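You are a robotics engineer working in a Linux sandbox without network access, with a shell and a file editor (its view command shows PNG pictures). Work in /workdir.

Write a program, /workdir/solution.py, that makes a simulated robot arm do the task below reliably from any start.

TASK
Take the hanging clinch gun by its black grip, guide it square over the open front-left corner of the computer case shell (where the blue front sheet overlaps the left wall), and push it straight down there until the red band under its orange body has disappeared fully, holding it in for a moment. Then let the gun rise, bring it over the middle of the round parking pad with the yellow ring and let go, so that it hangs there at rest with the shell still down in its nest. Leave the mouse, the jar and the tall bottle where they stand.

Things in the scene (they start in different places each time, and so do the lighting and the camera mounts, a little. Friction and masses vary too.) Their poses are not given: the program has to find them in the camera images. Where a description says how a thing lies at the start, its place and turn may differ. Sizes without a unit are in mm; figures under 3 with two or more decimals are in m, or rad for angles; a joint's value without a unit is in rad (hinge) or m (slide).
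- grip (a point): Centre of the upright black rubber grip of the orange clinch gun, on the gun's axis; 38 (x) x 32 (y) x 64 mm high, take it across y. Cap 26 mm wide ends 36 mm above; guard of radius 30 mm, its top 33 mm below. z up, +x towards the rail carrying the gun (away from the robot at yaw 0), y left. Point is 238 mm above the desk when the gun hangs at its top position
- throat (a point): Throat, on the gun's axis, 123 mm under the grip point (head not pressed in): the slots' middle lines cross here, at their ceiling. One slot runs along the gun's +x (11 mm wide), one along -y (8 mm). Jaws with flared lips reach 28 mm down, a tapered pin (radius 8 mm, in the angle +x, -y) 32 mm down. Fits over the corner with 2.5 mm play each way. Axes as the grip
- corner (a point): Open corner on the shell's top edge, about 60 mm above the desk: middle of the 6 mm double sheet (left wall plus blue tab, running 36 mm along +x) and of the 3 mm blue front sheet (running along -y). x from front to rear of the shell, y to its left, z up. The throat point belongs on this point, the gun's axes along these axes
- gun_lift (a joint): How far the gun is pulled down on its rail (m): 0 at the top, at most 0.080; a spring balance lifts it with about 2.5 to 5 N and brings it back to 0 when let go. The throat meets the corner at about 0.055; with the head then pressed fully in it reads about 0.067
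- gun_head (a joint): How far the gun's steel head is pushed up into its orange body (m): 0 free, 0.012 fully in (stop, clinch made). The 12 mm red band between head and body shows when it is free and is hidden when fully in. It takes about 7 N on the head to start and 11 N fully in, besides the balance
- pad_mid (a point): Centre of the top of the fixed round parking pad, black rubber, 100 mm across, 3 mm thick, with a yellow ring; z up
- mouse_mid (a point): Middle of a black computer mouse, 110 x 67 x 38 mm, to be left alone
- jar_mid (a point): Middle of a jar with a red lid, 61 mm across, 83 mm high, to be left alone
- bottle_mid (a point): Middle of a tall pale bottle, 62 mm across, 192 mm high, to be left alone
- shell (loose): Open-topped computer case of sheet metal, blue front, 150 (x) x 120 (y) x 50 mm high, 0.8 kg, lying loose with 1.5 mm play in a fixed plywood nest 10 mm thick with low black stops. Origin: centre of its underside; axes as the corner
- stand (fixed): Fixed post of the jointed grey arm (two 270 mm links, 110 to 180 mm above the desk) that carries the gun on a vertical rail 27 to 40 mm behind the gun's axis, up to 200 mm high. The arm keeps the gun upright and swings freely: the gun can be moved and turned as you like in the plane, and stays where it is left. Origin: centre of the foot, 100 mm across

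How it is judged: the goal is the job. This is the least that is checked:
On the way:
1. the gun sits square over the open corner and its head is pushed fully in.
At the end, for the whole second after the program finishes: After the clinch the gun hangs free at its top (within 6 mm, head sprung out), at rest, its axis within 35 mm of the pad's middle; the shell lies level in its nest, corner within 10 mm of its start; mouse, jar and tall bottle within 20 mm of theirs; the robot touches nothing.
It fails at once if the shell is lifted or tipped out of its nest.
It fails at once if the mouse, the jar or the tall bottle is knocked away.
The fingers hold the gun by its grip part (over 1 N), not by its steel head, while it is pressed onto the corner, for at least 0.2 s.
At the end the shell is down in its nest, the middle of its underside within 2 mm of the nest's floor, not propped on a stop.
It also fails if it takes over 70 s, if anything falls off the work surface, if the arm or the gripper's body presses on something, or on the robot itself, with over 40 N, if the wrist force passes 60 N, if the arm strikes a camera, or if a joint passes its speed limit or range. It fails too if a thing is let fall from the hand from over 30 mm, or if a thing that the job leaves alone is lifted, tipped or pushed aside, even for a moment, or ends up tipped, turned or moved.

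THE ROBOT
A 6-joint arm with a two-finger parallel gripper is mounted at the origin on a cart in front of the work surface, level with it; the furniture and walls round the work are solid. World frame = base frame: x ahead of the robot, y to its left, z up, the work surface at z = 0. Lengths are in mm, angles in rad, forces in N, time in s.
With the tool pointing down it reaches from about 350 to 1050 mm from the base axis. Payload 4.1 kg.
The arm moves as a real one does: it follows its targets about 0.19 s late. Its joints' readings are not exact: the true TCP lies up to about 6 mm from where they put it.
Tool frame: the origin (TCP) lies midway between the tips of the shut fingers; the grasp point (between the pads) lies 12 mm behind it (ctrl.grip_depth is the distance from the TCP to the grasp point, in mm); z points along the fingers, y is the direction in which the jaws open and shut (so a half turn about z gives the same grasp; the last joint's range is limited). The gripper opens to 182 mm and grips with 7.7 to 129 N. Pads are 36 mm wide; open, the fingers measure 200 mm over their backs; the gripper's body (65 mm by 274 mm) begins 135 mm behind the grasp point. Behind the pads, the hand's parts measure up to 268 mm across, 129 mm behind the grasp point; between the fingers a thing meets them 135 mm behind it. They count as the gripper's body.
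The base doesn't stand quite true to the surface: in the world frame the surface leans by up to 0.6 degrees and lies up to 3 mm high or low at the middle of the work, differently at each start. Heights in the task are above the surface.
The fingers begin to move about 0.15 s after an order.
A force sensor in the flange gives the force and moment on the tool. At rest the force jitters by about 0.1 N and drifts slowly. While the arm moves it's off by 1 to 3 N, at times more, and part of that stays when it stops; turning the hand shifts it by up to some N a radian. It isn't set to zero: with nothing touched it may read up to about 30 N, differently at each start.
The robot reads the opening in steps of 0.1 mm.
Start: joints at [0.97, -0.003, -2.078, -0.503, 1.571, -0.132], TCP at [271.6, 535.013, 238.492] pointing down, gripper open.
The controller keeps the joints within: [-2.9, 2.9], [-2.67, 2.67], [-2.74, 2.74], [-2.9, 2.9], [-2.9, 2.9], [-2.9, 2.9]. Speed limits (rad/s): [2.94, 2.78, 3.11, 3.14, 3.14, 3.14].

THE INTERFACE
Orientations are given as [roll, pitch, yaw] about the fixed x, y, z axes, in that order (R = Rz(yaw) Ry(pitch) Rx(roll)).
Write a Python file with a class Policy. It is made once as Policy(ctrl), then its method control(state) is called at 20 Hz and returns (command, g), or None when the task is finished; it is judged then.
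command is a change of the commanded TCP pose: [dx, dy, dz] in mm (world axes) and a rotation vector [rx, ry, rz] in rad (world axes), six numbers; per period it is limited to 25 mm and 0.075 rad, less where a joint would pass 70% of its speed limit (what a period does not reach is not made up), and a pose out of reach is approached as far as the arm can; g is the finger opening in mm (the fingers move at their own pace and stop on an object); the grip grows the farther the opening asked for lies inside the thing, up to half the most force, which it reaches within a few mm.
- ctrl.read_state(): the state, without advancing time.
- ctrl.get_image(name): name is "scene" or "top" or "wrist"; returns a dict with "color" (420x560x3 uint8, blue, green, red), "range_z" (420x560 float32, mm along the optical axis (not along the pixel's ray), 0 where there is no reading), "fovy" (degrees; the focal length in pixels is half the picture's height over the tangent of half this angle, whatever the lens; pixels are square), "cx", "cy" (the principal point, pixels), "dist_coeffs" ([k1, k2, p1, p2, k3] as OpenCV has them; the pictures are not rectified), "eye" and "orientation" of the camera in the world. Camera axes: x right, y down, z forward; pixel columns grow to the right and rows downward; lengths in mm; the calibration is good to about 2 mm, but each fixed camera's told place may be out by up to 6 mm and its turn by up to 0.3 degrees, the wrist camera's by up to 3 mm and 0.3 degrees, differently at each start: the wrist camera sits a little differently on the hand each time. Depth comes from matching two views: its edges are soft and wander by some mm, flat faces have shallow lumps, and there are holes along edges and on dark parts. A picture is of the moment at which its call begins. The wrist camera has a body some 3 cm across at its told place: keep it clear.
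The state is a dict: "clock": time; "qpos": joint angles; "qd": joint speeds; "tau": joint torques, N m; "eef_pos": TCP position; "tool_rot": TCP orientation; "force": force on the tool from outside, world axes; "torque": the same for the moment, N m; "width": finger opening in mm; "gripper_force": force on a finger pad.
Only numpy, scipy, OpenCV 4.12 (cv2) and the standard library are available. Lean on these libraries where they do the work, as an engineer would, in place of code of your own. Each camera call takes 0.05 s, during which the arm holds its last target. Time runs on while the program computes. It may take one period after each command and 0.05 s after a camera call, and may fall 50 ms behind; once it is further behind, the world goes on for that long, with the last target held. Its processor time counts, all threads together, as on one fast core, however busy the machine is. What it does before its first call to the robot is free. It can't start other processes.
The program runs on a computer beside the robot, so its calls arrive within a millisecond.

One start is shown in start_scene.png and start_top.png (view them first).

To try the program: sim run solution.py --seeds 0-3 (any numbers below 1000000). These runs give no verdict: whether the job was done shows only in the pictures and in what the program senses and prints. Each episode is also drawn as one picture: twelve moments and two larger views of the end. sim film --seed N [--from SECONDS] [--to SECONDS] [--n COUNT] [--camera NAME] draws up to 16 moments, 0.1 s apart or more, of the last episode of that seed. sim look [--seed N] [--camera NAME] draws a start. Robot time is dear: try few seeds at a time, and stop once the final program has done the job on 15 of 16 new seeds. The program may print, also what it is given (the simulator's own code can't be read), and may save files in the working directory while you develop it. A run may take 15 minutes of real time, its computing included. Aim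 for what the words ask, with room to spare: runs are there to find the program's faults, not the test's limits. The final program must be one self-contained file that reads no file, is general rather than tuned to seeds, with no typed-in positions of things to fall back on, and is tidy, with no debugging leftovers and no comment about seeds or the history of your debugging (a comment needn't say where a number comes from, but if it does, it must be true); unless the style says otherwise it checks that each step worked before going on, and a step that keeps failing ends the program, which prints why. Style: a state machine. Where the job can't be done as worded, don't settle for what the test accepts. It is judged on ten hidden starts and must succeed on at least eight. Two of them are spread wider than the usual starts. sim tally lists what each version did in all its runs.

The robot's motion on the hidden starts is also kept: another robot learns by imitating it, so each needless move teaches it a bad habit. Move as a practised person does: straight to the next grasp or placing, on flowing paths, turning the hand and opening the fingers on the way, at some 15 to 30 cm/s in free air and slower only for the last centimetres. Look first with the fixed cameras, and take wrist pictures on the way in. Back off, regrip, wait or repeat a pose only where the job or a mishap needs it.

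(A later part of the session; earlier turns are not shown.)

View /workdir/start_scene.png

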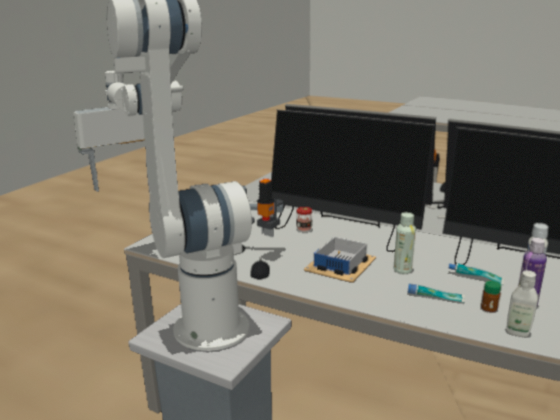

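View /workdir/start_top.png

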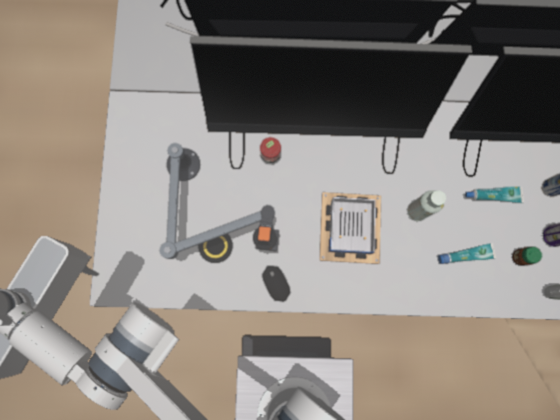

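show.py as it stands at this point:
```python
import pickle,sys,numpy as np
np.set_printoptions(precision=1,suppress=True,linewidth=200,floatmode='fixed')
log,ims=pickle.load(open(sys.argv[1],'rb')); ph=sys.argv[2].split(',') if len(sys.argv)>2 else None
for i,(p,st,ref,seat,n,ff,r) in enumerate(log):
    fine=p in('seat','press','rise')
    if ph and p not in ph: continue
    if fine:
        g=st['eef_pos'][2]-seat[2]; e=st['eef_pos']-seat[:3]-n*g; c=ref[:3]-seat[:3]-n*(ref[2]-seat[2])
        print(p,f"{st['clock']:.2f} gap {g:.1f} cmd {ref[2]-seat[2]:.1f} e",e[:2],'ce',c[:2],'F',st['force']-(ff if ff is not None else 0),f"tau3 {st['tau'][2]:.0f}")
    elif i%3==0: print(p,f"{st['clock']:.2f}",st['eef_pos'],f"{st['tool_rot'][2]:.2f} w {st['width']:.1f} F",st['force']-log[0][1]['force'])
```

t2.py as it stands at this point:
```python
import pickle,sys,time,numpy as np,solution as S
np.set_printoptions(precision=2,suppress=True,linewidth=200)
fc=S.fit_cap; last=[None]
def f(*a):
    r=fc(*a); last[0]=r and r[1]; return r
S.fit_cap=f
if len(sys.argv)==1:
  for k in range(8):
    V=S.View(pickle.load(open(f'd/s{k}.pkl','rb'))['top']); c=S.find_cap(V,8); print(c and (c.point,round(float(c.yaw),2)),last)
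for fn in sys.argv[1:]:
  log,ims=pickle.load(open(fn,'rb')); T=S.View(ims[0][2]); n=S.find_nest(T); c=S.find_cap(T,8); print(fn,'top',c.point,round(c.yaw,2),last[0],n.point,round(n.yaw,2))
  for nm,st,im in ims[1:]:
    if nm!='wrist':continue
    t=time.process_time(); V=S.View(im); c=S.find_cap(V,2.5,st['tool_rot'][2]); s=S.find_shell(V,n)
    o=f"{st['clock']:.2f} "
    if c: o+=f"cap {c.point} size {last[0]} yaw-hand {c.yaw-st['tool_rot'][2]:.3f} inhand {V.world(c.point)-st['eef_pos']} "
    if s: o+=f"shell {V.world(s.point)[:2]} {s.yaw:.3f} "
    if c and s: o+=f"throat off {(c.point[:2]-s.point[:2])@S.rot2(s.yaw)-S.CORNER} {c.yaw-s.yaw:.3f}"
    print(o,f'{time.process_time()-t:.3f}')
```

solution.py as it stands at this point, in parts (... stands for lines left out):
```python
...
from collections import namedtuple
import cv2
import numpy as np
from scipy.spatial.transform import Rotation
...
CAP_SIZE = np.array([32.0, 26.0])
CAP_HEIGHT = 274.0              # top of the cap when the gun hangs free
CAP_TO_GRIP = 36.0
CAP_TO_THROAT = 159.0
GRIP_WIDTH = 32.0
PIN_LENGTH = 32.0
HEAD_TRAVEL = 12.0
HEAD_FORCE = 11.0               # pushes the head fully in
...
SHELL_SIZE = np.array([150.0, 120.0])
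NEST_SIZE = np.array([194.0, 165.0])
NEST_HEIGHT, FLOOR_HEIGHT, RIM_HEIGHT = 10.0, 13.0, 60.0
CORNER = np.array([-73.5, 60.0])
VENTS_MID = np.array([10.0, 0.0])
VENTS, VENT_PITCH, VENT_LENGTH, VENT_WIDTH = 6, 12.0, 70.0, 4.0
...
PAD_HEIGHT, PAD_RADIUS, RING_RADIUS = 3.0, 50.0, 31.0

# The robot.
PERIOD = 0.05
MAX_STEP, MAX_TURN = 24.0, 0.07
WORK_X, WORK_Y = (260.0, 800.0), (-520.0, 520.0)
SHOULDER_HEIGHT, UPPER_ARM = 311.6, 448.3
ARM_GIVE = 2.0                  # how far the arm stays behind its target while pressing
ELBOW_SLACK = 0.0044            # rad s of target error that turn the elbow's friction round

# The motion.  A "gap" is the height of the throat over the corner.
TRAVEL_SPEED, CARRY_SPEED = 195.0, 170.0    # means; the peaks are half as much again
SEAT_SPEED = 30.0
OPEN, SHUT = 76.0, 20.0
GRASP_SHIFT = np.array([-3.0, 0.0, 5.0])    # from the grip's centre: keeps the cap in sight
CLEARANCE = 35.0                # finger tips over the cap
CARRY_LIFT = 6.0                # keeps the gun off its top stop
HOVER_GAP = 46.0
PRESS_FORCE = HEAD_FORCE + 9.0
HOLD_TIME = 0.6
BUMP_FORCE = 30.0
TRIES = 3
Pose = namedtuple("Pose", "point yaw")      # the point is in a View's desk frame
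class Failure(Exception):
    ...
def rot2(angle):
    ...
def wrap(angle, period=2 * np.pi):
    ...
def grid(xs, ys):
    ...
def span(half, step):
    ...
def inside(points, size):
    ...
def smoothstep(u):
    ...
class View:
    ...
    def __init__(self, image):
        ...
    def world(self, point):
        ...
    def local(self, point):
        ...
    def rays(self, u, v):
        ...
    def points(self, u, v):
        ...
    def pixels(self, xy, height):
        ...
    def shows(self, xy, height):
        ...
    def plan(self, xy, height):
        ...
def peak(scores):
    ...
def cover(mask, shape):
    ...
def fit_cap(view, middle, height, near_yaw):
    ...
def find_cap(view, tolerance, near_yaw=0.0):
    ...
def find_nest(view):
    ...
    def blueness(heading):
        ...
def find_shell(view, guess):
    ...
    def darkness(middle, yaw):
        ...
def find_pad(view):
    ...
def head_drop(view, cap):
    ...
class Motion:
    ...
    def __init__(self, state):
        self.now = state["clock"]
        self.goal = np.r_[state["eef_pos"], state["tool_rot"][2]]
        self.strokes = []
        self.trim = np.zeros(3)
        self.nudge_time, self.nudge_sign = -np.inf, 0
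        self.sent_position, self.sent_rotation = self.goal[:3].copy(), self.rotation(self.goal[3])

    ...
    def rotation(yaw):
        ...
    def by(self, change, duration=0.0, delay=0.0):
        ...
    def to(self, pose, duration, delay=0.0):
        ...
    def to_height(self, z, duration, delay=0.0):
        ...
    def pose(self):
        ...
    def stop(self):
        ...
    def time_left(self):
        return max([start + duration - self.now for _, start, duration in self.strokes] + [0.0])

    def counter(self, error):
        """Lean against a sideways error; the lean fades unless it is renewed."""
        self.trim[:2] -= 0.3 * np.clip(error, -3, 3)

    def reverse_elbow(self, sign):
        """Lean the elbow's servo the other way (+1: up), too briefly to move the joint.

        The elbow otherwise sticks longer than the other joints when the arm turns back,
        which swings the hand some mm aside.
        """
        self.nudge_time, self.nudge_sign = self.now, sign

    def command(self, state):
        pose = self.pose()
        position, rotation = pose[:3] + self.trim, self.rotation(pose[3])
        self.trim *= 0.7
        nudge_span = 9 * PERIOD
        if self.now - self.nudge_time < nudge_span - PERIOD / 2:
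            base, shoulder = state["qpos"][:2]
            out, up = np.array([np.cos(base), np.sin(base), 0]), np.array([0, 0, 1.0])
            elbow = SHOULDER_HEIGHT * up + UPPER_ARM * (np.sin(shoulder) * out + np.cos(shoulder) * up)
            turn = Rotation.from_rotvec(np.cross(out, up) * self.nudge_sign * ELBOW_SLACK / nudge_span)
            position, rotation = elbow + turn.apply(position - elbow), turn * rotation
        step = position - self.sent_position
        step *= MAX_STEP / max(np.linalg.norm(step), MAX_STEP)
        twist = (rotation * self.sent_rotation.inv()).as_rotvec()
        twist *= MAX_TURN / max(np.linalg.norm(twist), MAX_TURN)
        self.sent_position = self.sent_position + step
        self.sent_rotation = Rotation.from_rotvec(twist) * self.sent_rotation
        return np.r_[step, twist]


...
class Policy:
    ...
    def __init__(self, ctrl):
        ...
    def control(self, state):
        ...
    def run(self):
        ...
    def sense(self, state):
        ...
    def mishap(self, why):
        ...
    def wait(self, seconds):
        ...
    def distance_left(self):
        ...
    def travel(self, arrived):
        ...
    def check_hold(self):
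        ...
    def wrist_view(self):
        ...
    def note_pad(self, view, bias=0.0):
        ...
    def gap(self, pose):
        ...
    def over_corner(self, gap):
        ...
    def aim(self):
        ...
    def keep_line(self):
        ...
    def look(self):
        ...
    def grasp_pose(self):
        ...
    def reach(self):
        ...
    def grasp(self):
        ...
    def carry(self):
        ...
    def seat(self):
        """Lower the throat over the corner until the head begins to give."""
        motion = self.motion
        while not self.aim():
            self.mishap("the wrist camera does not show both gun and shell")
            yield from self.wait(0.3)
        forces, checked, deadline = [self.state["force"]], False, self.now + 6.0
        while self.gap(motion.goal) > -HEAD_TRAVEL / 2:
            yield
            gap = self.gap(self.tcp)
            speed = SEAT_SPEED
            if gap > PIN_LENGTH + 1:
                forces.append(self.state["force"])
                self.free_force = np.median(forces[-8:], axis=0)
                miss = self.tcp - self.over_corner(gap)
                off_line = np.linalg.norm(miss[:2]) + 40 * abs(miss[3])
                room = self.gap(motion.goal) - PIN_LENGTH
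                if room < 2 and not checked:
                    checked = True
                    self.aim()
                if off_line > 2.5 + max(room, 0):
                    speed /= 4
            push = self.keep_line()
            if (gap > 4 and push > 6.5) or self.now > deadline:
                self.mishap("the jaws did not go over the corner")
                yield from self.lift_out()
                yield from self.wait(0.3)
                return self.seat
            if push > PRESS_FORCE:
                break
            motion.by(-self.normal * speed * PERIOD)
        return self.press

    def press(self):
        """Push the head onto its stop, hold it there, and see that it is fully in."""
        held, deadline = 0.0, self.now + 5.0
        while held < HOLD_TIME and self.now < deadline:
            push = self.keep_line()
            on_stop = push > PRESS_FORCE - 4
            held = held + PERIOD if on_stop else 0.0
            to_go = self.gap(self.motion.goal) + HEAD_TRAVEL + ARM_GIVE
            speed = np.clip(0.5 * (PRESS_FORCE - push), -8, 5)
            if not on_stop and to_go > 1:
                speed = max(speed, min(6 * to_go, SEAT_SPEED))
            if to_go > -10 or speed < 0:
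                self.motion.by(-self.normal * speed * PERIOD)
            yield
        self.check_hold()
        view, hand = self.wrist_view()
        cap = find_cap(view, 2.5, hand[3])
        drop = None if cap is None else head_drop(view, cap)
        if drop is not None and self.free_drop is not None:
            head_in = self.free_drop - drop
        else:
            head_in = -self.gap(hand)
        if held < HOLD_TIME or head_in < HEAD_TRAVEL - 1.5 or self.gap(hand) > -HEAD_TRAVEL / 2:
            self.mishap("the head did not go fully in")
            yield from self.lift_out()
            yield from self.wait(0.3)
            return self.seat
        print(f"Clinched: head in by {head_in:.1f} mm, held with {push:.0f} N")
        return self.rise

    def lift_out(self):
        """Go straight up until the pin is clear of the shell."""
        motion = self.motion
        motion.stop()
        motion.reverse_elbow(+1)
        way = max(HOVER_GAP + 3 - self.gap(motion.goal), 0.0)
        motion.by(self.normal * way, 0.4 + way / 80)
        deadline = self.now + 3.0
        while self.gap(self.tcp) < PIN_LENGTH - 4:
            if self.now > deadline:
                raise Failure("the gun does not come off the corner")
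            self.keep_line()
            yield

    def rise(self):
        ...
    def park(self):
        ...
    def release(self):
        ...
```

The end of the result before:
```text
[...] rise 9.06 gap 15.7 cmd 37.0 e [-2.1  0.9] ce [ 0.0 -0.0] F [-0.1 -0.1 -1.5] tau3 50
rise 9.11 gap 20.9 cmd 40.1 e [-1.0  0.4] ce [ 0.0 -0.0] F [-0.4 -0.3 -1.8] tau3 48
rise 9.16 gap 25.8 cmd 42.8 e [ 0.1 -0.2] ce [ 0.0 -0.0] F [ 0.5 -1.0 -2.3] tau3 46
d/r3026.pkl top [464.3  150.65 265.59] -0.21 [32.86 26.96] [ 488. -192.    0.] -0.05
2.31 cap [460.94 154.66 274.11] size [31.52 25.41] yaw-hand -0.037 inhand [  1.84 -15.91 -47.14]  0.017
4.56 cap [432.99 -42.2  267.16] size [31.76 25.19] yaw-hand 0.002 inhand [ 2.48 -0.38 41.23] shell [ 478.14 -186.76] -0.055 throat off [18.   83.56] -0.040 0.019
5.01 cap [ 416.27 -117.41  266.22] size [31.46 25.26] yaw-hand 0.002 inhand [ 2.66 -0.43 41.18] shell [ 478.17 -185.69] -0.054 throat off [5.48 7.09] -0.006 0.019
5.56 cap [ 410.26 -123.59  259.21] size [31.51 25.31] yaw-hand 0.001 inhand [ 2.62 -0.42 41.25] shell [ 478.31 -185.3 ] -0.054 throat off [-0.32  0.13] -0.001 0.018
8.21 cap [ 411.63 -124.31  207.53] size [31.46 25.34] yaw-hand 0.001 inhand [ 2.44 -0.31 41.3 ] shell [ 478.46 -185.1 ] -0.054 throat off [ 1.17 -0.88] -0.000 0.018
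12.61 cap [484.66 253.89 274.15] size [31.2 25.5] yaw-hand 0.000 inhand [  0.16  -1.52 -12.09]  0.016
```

```bash
cd /workdir; python3 - <<'E'
s=open('solution.py').read()
def rep(a,b):
    global s
    assert s.count(a)==1,a
    s=s.replace(a,b)
a=s.index("ARM_GIVE = "); b=s.index("\n# The motion.")
s=s[:a]+'''ARM_GIVE = 1.0                  # allowance for the arm staying behind its target under load
ELBOW_LEAD = 0.010              # rad
'''+s[b:]
rep('''        self.trim = np.zeros(3)
        self.nudge_time, self.nudge_sign = -np.inf, 0
''','''        self.trim, self.elbow_lead = np.zeros(3), 0.0
''')
a=s.index("    def reverse_elbow("); b=s.index("        step = position - self.sent_position")
s=s[:a]+'''    def lead_elbow(self):
        """Set the elbow's target a little ahead for a rise; this too fades unless renewed.

        Turning back under load, the elbow sticks longer than the other joints, which would
        swing the jaws against the shell.
        """
        self.elbow_lead = ELBOW_LEAD

    def command(self, state):
        pose = self.pose()
        base, shoulder = state["qpos"][:2]
        out, up = np.array([np.cos(base), np.sin(base), 0]), np.array([0, 0, 1.0])
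        elbow = SHOULDER_HEIGHT * up + UPPER_ARM * (np.sin(shoulder) * out + np.cos(shoulder) * up)
        lead = Rotation.from_rotvec(np.cross(out, up) * self.elbow_lead)
        position = elbow + lead.apply(pose[:3] + self.trim - elbow)
        rotation = lead * self.rotation(pose[3])
        self.trim *= 0.7
        self.elbow_lead *= 0.75

'''+s[b:]
rep("        motion.reverse_elbow(+1)\n","")
rep('''            self.keep_line()
            yield
''','''            if self.keep_line() > 3:
                motion.lead_elbow()
            yield
''')
rep("speed = np.clip(0.5 * (PRESS_FORCE - push), -8, 5)","speed = np.clip(0.5 * (PRESS_FORCE - push), -4, 5)")
open('solution.py','w').write(s)
E
cat > sum.py <<'E'
import pickle,sys,glob,os,numpy as np
np.set_printoptions(precision=1,suppress=True,linewidth=200,floatmode='fixed')
fs=sorted(glob.glob('d/r*.pkl'),key=os.path.getmtime)[-int(sys.argv[1]):]
for f in fs:
    log,ims=pickle.load(open(f,'rb')); o=f+' '
    for ph in ('seat','press','rise'):
        E=[];F=[]
        for p,st,ref,seat,n,ff,r in log:
            if p==ph and ff is not None:
                g=st['eef_pos'][2]-seat[2]
                if g<32: E.append(np.linalg.norm((st['eef_pos']-seat[:3]-n*g)[:2])); F.append(st['force']-ff)
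        if E: F=np.array(F); o+=f"| {ph} e {max(E):.1f} side {np.hypot(F[:,0],F[:,1]).max():.1f} fz {F[:,2].min():.1f}..{F[:,2].max():.1f} "
    print(o)
E
cat solution.py tail.py > dev.py; sim run dev.py --seeds 2-7 | grep -v drawn; python3 sum.py 6
```

```text
seed 2: ran (14.11 s, 0.11 s of it while the program computed)
  peaks (forces smoothed over 0.04 s; joint_speed as a share of its limit): {'wrist_N': 30.36, 'joint_speed': 0.23}
  printed:
      aim 4.61 True [ 4.0660e+02 -1.2341e+02  1.7363e+02 -6.0000e-02] [-2.3  0. ] 135.00203451320746
      aim 5.06 True [ 4.0643e+02 -1.2250e+02  1.7334e+02 -6.0000e-02] [-2.5  0.1] 135.11106842455797
      aim 5.61 True [ 4.0676e+02 -1.2210e+02  1.7327e+02 -5.0000e-02] [-2.4  0.1] 135.104794471226
    Clinched: head in by 12.0 mm, held with 26 N
    Parked: 0 mm from the pad's middle, cap at 274 mm
      log d/r3026.pkl pad [484.05515882 254.48447651   1.26262687] 0.5836734175682068 bias [ -6.99592834  -4.97543455 -10.4184203 ]
seed 3: ran (13.12 s, 0.12 s of it while the program computed)
  peaks (forces smoothed over 0.04 s; joint_speed as a share of its limit): {'wrist_N': 29.94, 'joint_speed': 0.21}
  printed:
      aim 4.12 False [ 5.0868e+02 -1.6630e+01  1.7401e+02 -1.6000e-01]  None
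      aim 4.58 True [ 5.0352e+02 -1.5530e+01  1.7667e+02 -1.8000e-01] [-2.6 -0.7] 134.3537784274256
      aim 5.03 True [ 5.0346e+02 -1.5440e+01  1.7647e+02 -1.8000e-01] [-2.6 -0.7] 134.60293552629952
    Clinched: head in by 12.0 mm, held with 26 N
    Parked: 1 mm from the pad's middle, cap at 273 mm
      log d/r3058.pkl pad [4.23878570e+02 2.20609578e+02 2.13021893e-01] 0.8979591727256775 bias [-1.06190604  1.66676925 -0.58726152]
seed 4: ran (13.26 s, 0.11 s of it while the program computed)
  peaks (forces smoothed over 0.04 s; joint_speed as a share of its limit): {'wrist_N': 28.55, 'joint_speed': 0.29}
  printed:
      aim 3.96 True [4.3955e+02 1.4840e+01 1.8142e+02 2.0000e-01] [-2.5 -0.5] 134.11699330201805
      aim 4.41 True [4.3895e+02 1.4890e+01 1.8101e+02 2.0000e-01] [-2.6 -0.4] 134.25817252121033
      aim 4.96 True [4.3897e+02 1.4900e+01 1.8099e+02 2.0000e-01] [-2.6 -0.4] 134.30814615755602
    Clinched: head in by 12.0 mm, held with 25 N
    Parked: 0 mm from the pad's middle, cap at 272 mm
      log d/r3296.pkl pad [493.80699621 270.1807931    4.17600939] 0.6500000357627869 bias [ 5.51634773 -4.04844097 -0.12289769]
seed 5: ran (6.33 s, 0.13 s of it while the program computed)
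  peaks (forces smoothed over 0.04 s; joint_speed as a share of its limit): {'wrist_N': 46.55, 'joint_speed': 0.29}
  printed:
      aim 4.73 True [ 4.1831e+02 -1.2719e+02  1.7320e+02  1.0000e-01] [-2.8  0.2] 135.0846258883209
    Stopped in CARRY: the hand or the gun ran into something
      log d/r2958.pkl pad [468.16008148 228.8104838    0.92922377] 0.39217689633369446 bias [ 1.90530381 -4.65912298  4.34600445]
seed 6: ran (8.67 s, 0.12 s of it while the program computed)
  peaks (forces smoothed over 0.04 s; joint_speed as a share of its limit): {'wrist_N': 10.07, 'joint_speed': 0.21}
  printed:
      aim 4.38 True [ 4.8946e+02 -5.9770e+01  1.8184e+02 -3.5000e-01] [-1.8  0. ] 134.91992213085143
      aim 4.78 True [ 4.8911e+02 -5.9080e+01  1.8187e+02 -3.4000e-01] [-1.9  0.1] 134.89831897886285
      aim 5.28 True [ 4.8876e+02 -5.9230e+01  1.8162e+02 -3.5000e-01] [-2.1 -0.3] 134.9576941957703
    5.3 s: the jaws did not go over the corner; trying again
      aim 5.62 True [ 4.8876e+02 -5.9090e+01  1.8160e+02 -3.5000e-01] [-2.1 -0.2] 135.0308988579994
      aim 6.28 True [ 4.8894e+02 -5.9100e+01  1.8174e+02 -3.5000e-01] [-2.  -0.1] 134.91953136121668
    6.3 s: the jaws did not go over the corner; trying again
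      aim 6.67 True [ 4.8893e+02 -5.9150e+01  1.8157e+02 -3.5000e-01] [-2.  -0.1] 134.79373742557607
      aim 7.33 True [ 4.8890e+02 -5.9150e+01  1.8182e+02 -3.5000e-01] [-2.  -0.1] 134.79185555695722
    Stopped in SEAT: the jaws did not go over the corner (3 tries)
      log d/r3138.pkl pad [431.37027954 256.14837596   7.48180286] 0.6333333849906921 bias [-1.51458875 -1.7691894  -1.85655135]
seed 7: ran (12.86 s, 0.11 s of it while the program computed)
  peaks (forces smoothed over 0.04 s; joint_speed as a share of its limit): {'wrist_N': 27.35, 'joint_speed': 0.29}
  printed:
      aim 3.76 True [ 4.7408e+02  3.9710e+01  1.7944e+02 -4.0000e-02] [-3.2 -1.2] 134.77588526600567
      aim 4.16 True [ 4.7348e+02  3.9850e+01  1.7917e+02 -4.0000e-02] [-3.2 -1.2] 134.74384097907716
      aim 4.71 True [ 4.7336e+02  3.9800e+01  1.7907e+02 -4.0000e-02] [-3.2 -1.2] 134.73830124989843
    Clinched: head in by 12.1 mm, held with 24 N
    Parked: 1 mm from the pad's middle, cap at 273 mm
      log d/r3134.pkl pad [394.83068292 308.73027848   4.98383444] 0.8897958993911743 bias [-1.16513435 -2.47538943 -1.23748861]
6 run
d/r2958.pkl 
d/r3296.pkl | seat e 0.5 side 0.9 fz 0.5..1.6 | press e 1.7 side 4.8 fz 1.4..24.8 | rise e 1.8 side 4.6 fz -1.6..24.6 
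d/r3026.pkl | seat e 0.4 side 1.1 fz 0.2..1.5 | press e 2.0 side 5.1 fz 1.5..26.2 | rise e 2.1 side 4.9 fz -3.1..26.6 
d/r3058.pkl | seat e 1.0 side 1.1 fz 0.3..1.9 | press e 2.0 side 5.2 fz 1.0..26.6 | rise e 2.1 side 4.9 fz -1.9..26.4 
d/r3138.pkl 
d/r3134.pkl | seat e 0.3 side 0.8 fz 0.0..1.8 | press e 1.7 side 3.7 fz 1.2..24.1 | rise e 1.7 side 3.5 fz -2.4..24.3
```

```bash
cd /workdir; python3 show.py d/r2958.pkl carry; python3 show.py d/r3138.pkl carry,seat | head -50; python3 t2.py d/r2958.pkl d/r3138.pkl d/r3058.pkl; ls pics; python3 -c "
import pickle,cv2,numpy as np
l,i=pickle.load(open('d/r3138.pkl','rb')); l,j=pickle.load(open('d/r3058.pkl','rb')); cv2.imwrite('a.png',np.hstack([x[2]['color'] for x in i[3:5]+j[2:3]]))"
```

View /workdir/a.png

View /workdir/pics/film_17_5.png

```text
carry 3.08 [394.3 237.3 231.1] -0.33 w 31.6 F [ 4.8 -1.9  2.7]
carry 3.23 [394.5 235.0 229.5] -0.32 w 31.6 F [ 5.6 -1.1  4.5]
carry 3.38 [394.5 225.0 224.4] -0.31 w 31.6 F [ 5.1 -0.5  3.3]
carry 3.53 [396.4 207.8 223.0] -0.29 w 31.6 F [ 4.5 -0.8  2.1]
carry 3.68 [400.3 184.1 223.9] -0.26 w 31.6 F [5.5 0.2 2.9]
carry 3.83 [402.6 154.3 223.6] -0.23 w 31.6 F [ 5.6 -1.6  1.4]
carry 3.98 [405.3 120.4 223.5] -0.19 w 31.6 F [ 6.4 -0.2  3.1]
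carry 4.13 [408.1  83.8 223.3] -0.14 w 31.6 F [3.9 0.7 2.0]
carry 4.28 [411.0  46.0 223.0] -0.10 w 31.6 F [ 4.8 -0.3  3.4]
carry 4.43 [413.1   8.5 222.8] -0.06 w 31.6 F [6.1 0.5 3.2]
carry 4.58 [411.8 -26.3 220.1] -0.01 w 31.6 F [ 5.4 -0.1  4.2]
carry 4.78 [411.5 -66.8 215.7] 0.03 w 31.6 F [ 3.5 -1.2  2.8]
carry 4.93 [413.5 -90.7 215.6] 0.06 w 31.6 F [5.8 8.7 3.0]
carry 3.83 [476.0  72.4 236.9] 0.16 w 31.6 F [ 3.2 -4.3  3.2]
carry 3.98 [476.2  70.4 236.2] 0.15 w 31.6 F [ 3.1 -1.7  3.2]
carry 4.12 [478.0  57.2 233.4] 0.10 w 31.6 F [ 2.4 -2.5  2.3]
carry 4.28 [481.6  31.6 229.9] -0.00 w 31.6 F [ 4.2 -2.5  3.5]
carry 4.47 [484.5  -8.0 224.5] -0.16 w 31.6 F [ 3.6 -4.7  3.4]
carry 4.62 [484.9 -36.0 220.9] -0.27 w 31.6 F [ 3.4 -7.4  3.0]
seat 4.72 gap 40.2 cmd 46.0 e [-3.7  9.7] ce [ 0.4 -0.6] F [-0.6  1.4  3.3] tau3 47
seat 4.83 gap 43.1 cmd 44.5 e [-1.9  2.9] ce [ 0.3 -0.4] F [-0.2  0.3 -0.5] tau3 45
seat 4.88 gap 44.1 cmd 43.0 e [-1.1  1.5] ce [ 0.1 -0.2] F [-0.3  0.0 -0.7] tau3 45
seat 4.92 gap 44.8 cmd 41.5 e [-0.7  0.8] ce [ 0.0 -0.1] F [-0.7  0.1 -0.3] tau3 45
seat 4.97 gap 44.7 cmd 40.0 e [-0.6  0.5] ce [ 0.0 -0.0] F [-1.2  0.0  2.7] tau3 43
seat 5.03 gap 44.7 cmd 38.5 e [0.0 0.2] ce [ 0.0 -0.0] F [-1.2  0.1  2.0] tau3 38
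seat 5.08 gap 44.7 cmd 37.0 e [ 0.9 -0.1] ce [ 0.0 -0.0] F [-0.8 -0.3  0.7] tau3 30
seat 5.12 gap 44.6 cmd 35.5 e [ 1.9 -0.3] ce [ 0.0 -0.0] F [-0.5 -0.9  0.1] tau3 20
seat 5.17 gap 44.6 cmd 34.0 e [ 3.0 -0.7] ce [ 0.0 -0.0] F [-0.8 -1.2  0.4] tau3 9
seat 5.22 gap 44.7 cmd 34.5 e [ 4.4 -0.8] ce [0.3 0.1] F [-1.6 -1.4  3.8] tau3 2
seat 5.33 gap 42.6 cmd 35.4 e [ 5.0 -1.0] ce [0.3 0.1] F [-0.8 -1.5  6.2] tau3 6
seat 5.38 gap 41.3 cmd 36.6 e [ 4.6 -0.9] ce [0.3 0.1] F [-0.3 -1.2  5.8] tau3 7
seat 5.42 gap 40.4 cmd 38.2 e [ 4.1 -0.7] ce [0.3 0.1] F [-0.5 -1.0  5.6] tau3 9
seat 5.47 gap 40.0 cmd 40.0 e [ 3.8 -0.6] ce [0.3 0.1] F [-0.8 -0.8  5.0] tau3 10
seat 5.53 gap 40.0 cmd 41.9 e [ 3.8 -0.6] ce [0.3 0.1] F [-0.7 -0.7  4.7] tau3 15
seat 5.58 gap 40.0 cmd 45.5 e [ 3.8 -0.8] ce [ 0.3 -0.0] F [-0.5 -0.9  4.7] tau3 22
seat 5.67 gap 39.7 cmd 45.5 e [ 3.3 -0.6] ce [ 0.2 -0.0] F [0.5 0.2 0.6] tau3 37
seat 5.72 gap 39.2 cmd 45.2 e [ 2.1 -0.3] ce [ 0.1 -0.0] F [ 0.0  0.6 -0.1] tau3 46
seat 5.78 gap 39.1 cmd 44.4 e [0.9 0.1] ce [ 0.0 -0.0] F [-0.2  0.3 -3.4] tau3 48
seat 5.83 gap 39.5 cmd 43.0 e [-0.1  0.4] ce [ 0.0 -0.0] F [ 0.0  0.1 -7.4] tau3 48
seat 5.88 gap 40.3 cmd 41.5 e [-0.7  0.5] ce [ 0.0 -0.0] F [ 0.7  0.5 -5.4] tau3 47
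seat 5.92 gap 41.3 cmd 40.0 e [-0.8  0.6] ce [ 0.0 -0.0] F [ 0.2  0.7 -3.0] tau3 46
seat 5.97 gap 42.0 cmd 38.5 e [-0.6  0.5] ce [ 0.0 -0.0] F [ 0.6  0.8 -1.3] tau3 45
seat 6.03 gap 42.0 cmd 37.0 e [-0.6  0.5] ce [ 0.0 -0.0] F [ 0.2  0.2 -0.1] tau3 42
seat 6.08 gap 42.1 cmd 35.5 e [-0.6  0.5] ce [ 0.0 -0.0] F [0.1 0.3 0.1] tau3 37
seat 6.12 gap 42.1 cmd 34.0 e [-0.6  0.5] ce [ 0.0 -0.0] F [-1.0  0.2 -1.1] tau3 30
seat 6.17 gap 42.5 cmd 32.5 e [0.4 0.2] ce [ 0.0 -0.0] F [-0.6 -0.0 -0.8] tau3 22
seat 6.22 gap 42.7 cmd 30.9 e [ 1.7 -0.2] ce [-0.2  0.0] F [-1.0 -0.7 -0.6] tau3 12
seat 6.33 gap 41.7 cmd 31.2 e [ 4.1 -0.9] ce [-0.1  0.0] F [-0.2 -1.8  8.0] tau3 3
seat 6.38 gap 40.3 cmd 32.1 e [ 4.1 -0.9] ce [-0.1  0.0] F [-0.7 -1.4  7.5] tau3 4
seat 6.42 gap 38.9 cmd 33.5 e [ 3.5 -0.7] ce [-0.1  0.0] F [-0.8 -1.0  6.9] tau3 7
seat 6.47 gap 37.9 cmd 35.2 e [ 2.9 -0.5] ce [-0.1  0.0] F [-0.9 -1.2  6.1] tau3 10
seat 6.53 gap 37.3 cmd 37.2 e [ 2.4 -0.4] ce [-0.1  0.0] F [-1.5 -1.0  5.0] tau3 11
seat 6.58 gap 37.3 cmd 39.4 e [ 2.4 -0.4] ce [-0.1  0.0] F [-0.8 -0.8  5.0] tau3 16
seat 6.62 gap 37.5 cmd 43.8 e [ 2.4 -0.3] ce [-0.1  0.1] F [-0.6 -1.0  5.0] tau3 24
seat 6.72 gap 37.1 cmd 44.2 e [ 1.7 -0.1] ce [-0.1  0.1] F [0.4 0.1 0.0] tau3 41
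seat 6.78 gap 36.5 cmd 44.3 e [0.4 0.2] ce [-0.1  0.0] F [ 0.0  0.4 -1.4] tau3 50
seat 6.83 gap 36.8 cmd 43.9 e [-0.7  0.6] ce [-0.0  0.0] F [ 0.1  0.1 -6.0] tau3 51
seat 6.88 gap 37.9 cmd 43.1 e [-1.3  0.7] ce [-0.0  0.0] F [ 0.0  0.4 -5.3] tau3 50
seat 6.92 gap 39.7 cmd 41.7 e [-1.1  0.7] ce [ 0.0 -0.0] F [-0.0  0.4 -2.2] tau3 48
seat 6.97 gap 41.4 cmd 40.2 e [-0.6  0.5] ce [ 0.0 -0.0] F [-0.3  0.1  0.0] tau3 46
seat 7.03 gap 42.4 cmd 38.7 e [0.0 0.4] ce [ 0.0 -0.0] F [-0.5 -0.1 -0.3] tau3 44
seat 7.08 gap 42.7 cmd 37.2 e [0.2 0.3] ce [ 0.0 -0.0] F [-0.4 -0.3 -0.4] tau3 44
seat 7.12 gap 42.7 cmd 35.7 e [0.2 0.3] ce [ 0.0 -0.0] F [-0.5 -0.2 -0.0] tau3 38
d/r2958.pkl top [395.94 232.68 271.01] -0.33 [33.41 27.21] [ 500. -188.    0.] 0.1
1.98 cap [397.59 234.72 273.74] size [31.49 25.23] yaw-hand -0.049 inhand [  7.36 -17.93 -32.4 ]  0.019
4.68 cap [415.37 -49.53 261.97] size [31.51 25.2 ] yaw-hand -0.011 inhand [ 3.09 -0.45 41.1 ] shell [ 498.36 -179.09] 0.088 throat off [-0.75 80.09] -0.088 0.021
d/r3138.pkl top [486.54  75.53 271.5 ] 0.17 [32.21 26.19] [ 552. -140.    0.] -0.37
2.73 cap [482.29  72.38 273.81] size [31.41 25.32] yaw-hand -0.028 inhand [  9.34 -12.58 -34.66] shell [ 537.24 -142.03] -0.341 throat off [-58.28 120.88] 0.504 0.021
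4.33 cap [488.66  20.86 265.72] size [31.54 25.19] yaw-hand 0.007 inhand [ 2.49 -0.18 40.6 ] shell [ 537.39 -141.25] -0.342 throat off [-34.32  74.65] 0.307 0.020
4.72 cap [491.35 -50.82 259.13] size [31.51 25.23] yaw-hand 0.002 inhand [ 2.34 -0.76 40.54] shell [ 537.39 -140.42] -0.342 throat off [-6.8   7.91] 0.028 0.020
5.22 cap [499.45 -61.33 263.79] size [31.56 25.21] yaw-hand 0.005 inhand [ 2.63 -0.58 40.76] shell [ 537.33 -140.33] -0.342 throat off [4.4  0.67] 0.002 0.021
5.58 cap [498.77 -61.17 259.08] size [31.58 25.19] yaw-hand 0.005 inhand [ 2.64 -0.65 40.8 ] shell [ 537.36 -140.34] -0.341 throat off [3.8  0.57] 0.001 0.021
6.22 cap [496.81 -60.71 261.7 ] size [31.59 25.26] yaw-hand 0.004 inhand [ 2.47 -0.7  40.65] shell [ 537.34 -140.33] -0.342 throat off [1.72 0.36] 0.000 0.021
6.62 cap [497.57 -60.98 256.53] size [31.5  25.24] yaw-hand 0.006 inhand [ 2.58 -0.71 40.84] shell [ 537.38 -140.34] -0.342 throat off [2.38 0.52] 0.003 0.021
7.28 cap [497.02 -60.74 261.89] size [31.56 25.23] yaw-hand 0.007 inhand [ 2.49 -0.66 40.53] shell [ 537.37 -140.34] -0.342 throat off [1.95 0.4 ] 0.001 0.020
d/r3058.pkl top [451.42 102.36 269.62] -0.17 [33.2  27.17] [564. -88.   0.] -0.16
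2.58 cap [456.92 102.47 273.01] size [31.64 25.41] yaw-hand -0.041 inhand [  8.09  -8.84 -34.57]  0.017
4.08 cap [471.88  62.92 260.74] size [31.63 25.32] yaw-hand 0.000 inhand [ 2.68  0.12 40.72]  0.017
4.53 cap [505.21 -10.87 258.16] size [31.81 25.33] yaw-hand 0.002 inhand [ 2.61  0.1  40.74] shell [568.23 -86.71] -0.179 throat off [-1.38  5.44] 0.021 0.021
4.97 cap [508.52 -17.05 260.54] size [31.91 25.33] yaw-hand 0.001 inhand [ 2.61  0.07 40.93] shell [568.22 -86.68] -0.179 throat off [ 3.15 -0.1 ] 0.007 0.021
8.12 cap [506.99 -16.76 206.58] size [31.82 25.34] yaw-hand 0.001 inhand [ 2.45  0.06 40.97] shell [568.37 -86.7 ] -0.179 throat off [ 1.24 -0.41] -0.003 0.020
11.78 cap [422.12 219.55 273.15] size [31.44 25.47] yaw-hand 0.003 inhand [ -0.39  -1.12 -12.62]  0.018
film_10_1.png
film_10_2.png
film_11_3.png
film_13_1.png
film_13_2.png
film_14_4.png
film_15_4.png
film_16_2.png
film_22_2.png
film_22_3.png
film_22_4.png
film_22_5.png
film_22_6.png
film_22_7.png
```

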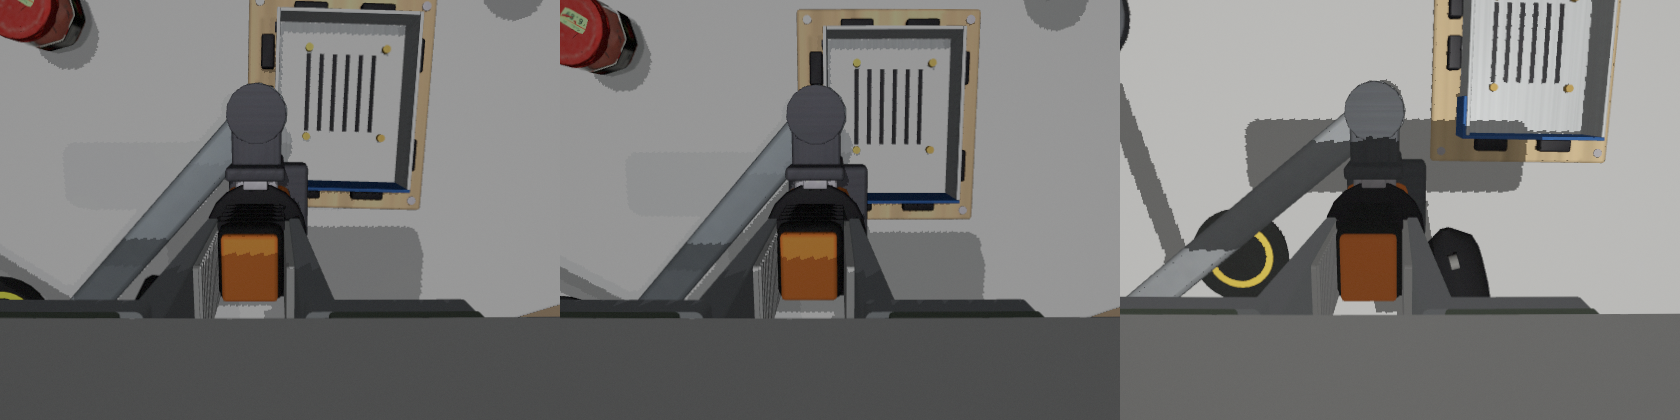

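```text
The path /workdir/pics/film_17_5.png does not exist. Please provide a valid path.
```

View /workdir/pics/film_22_5.png

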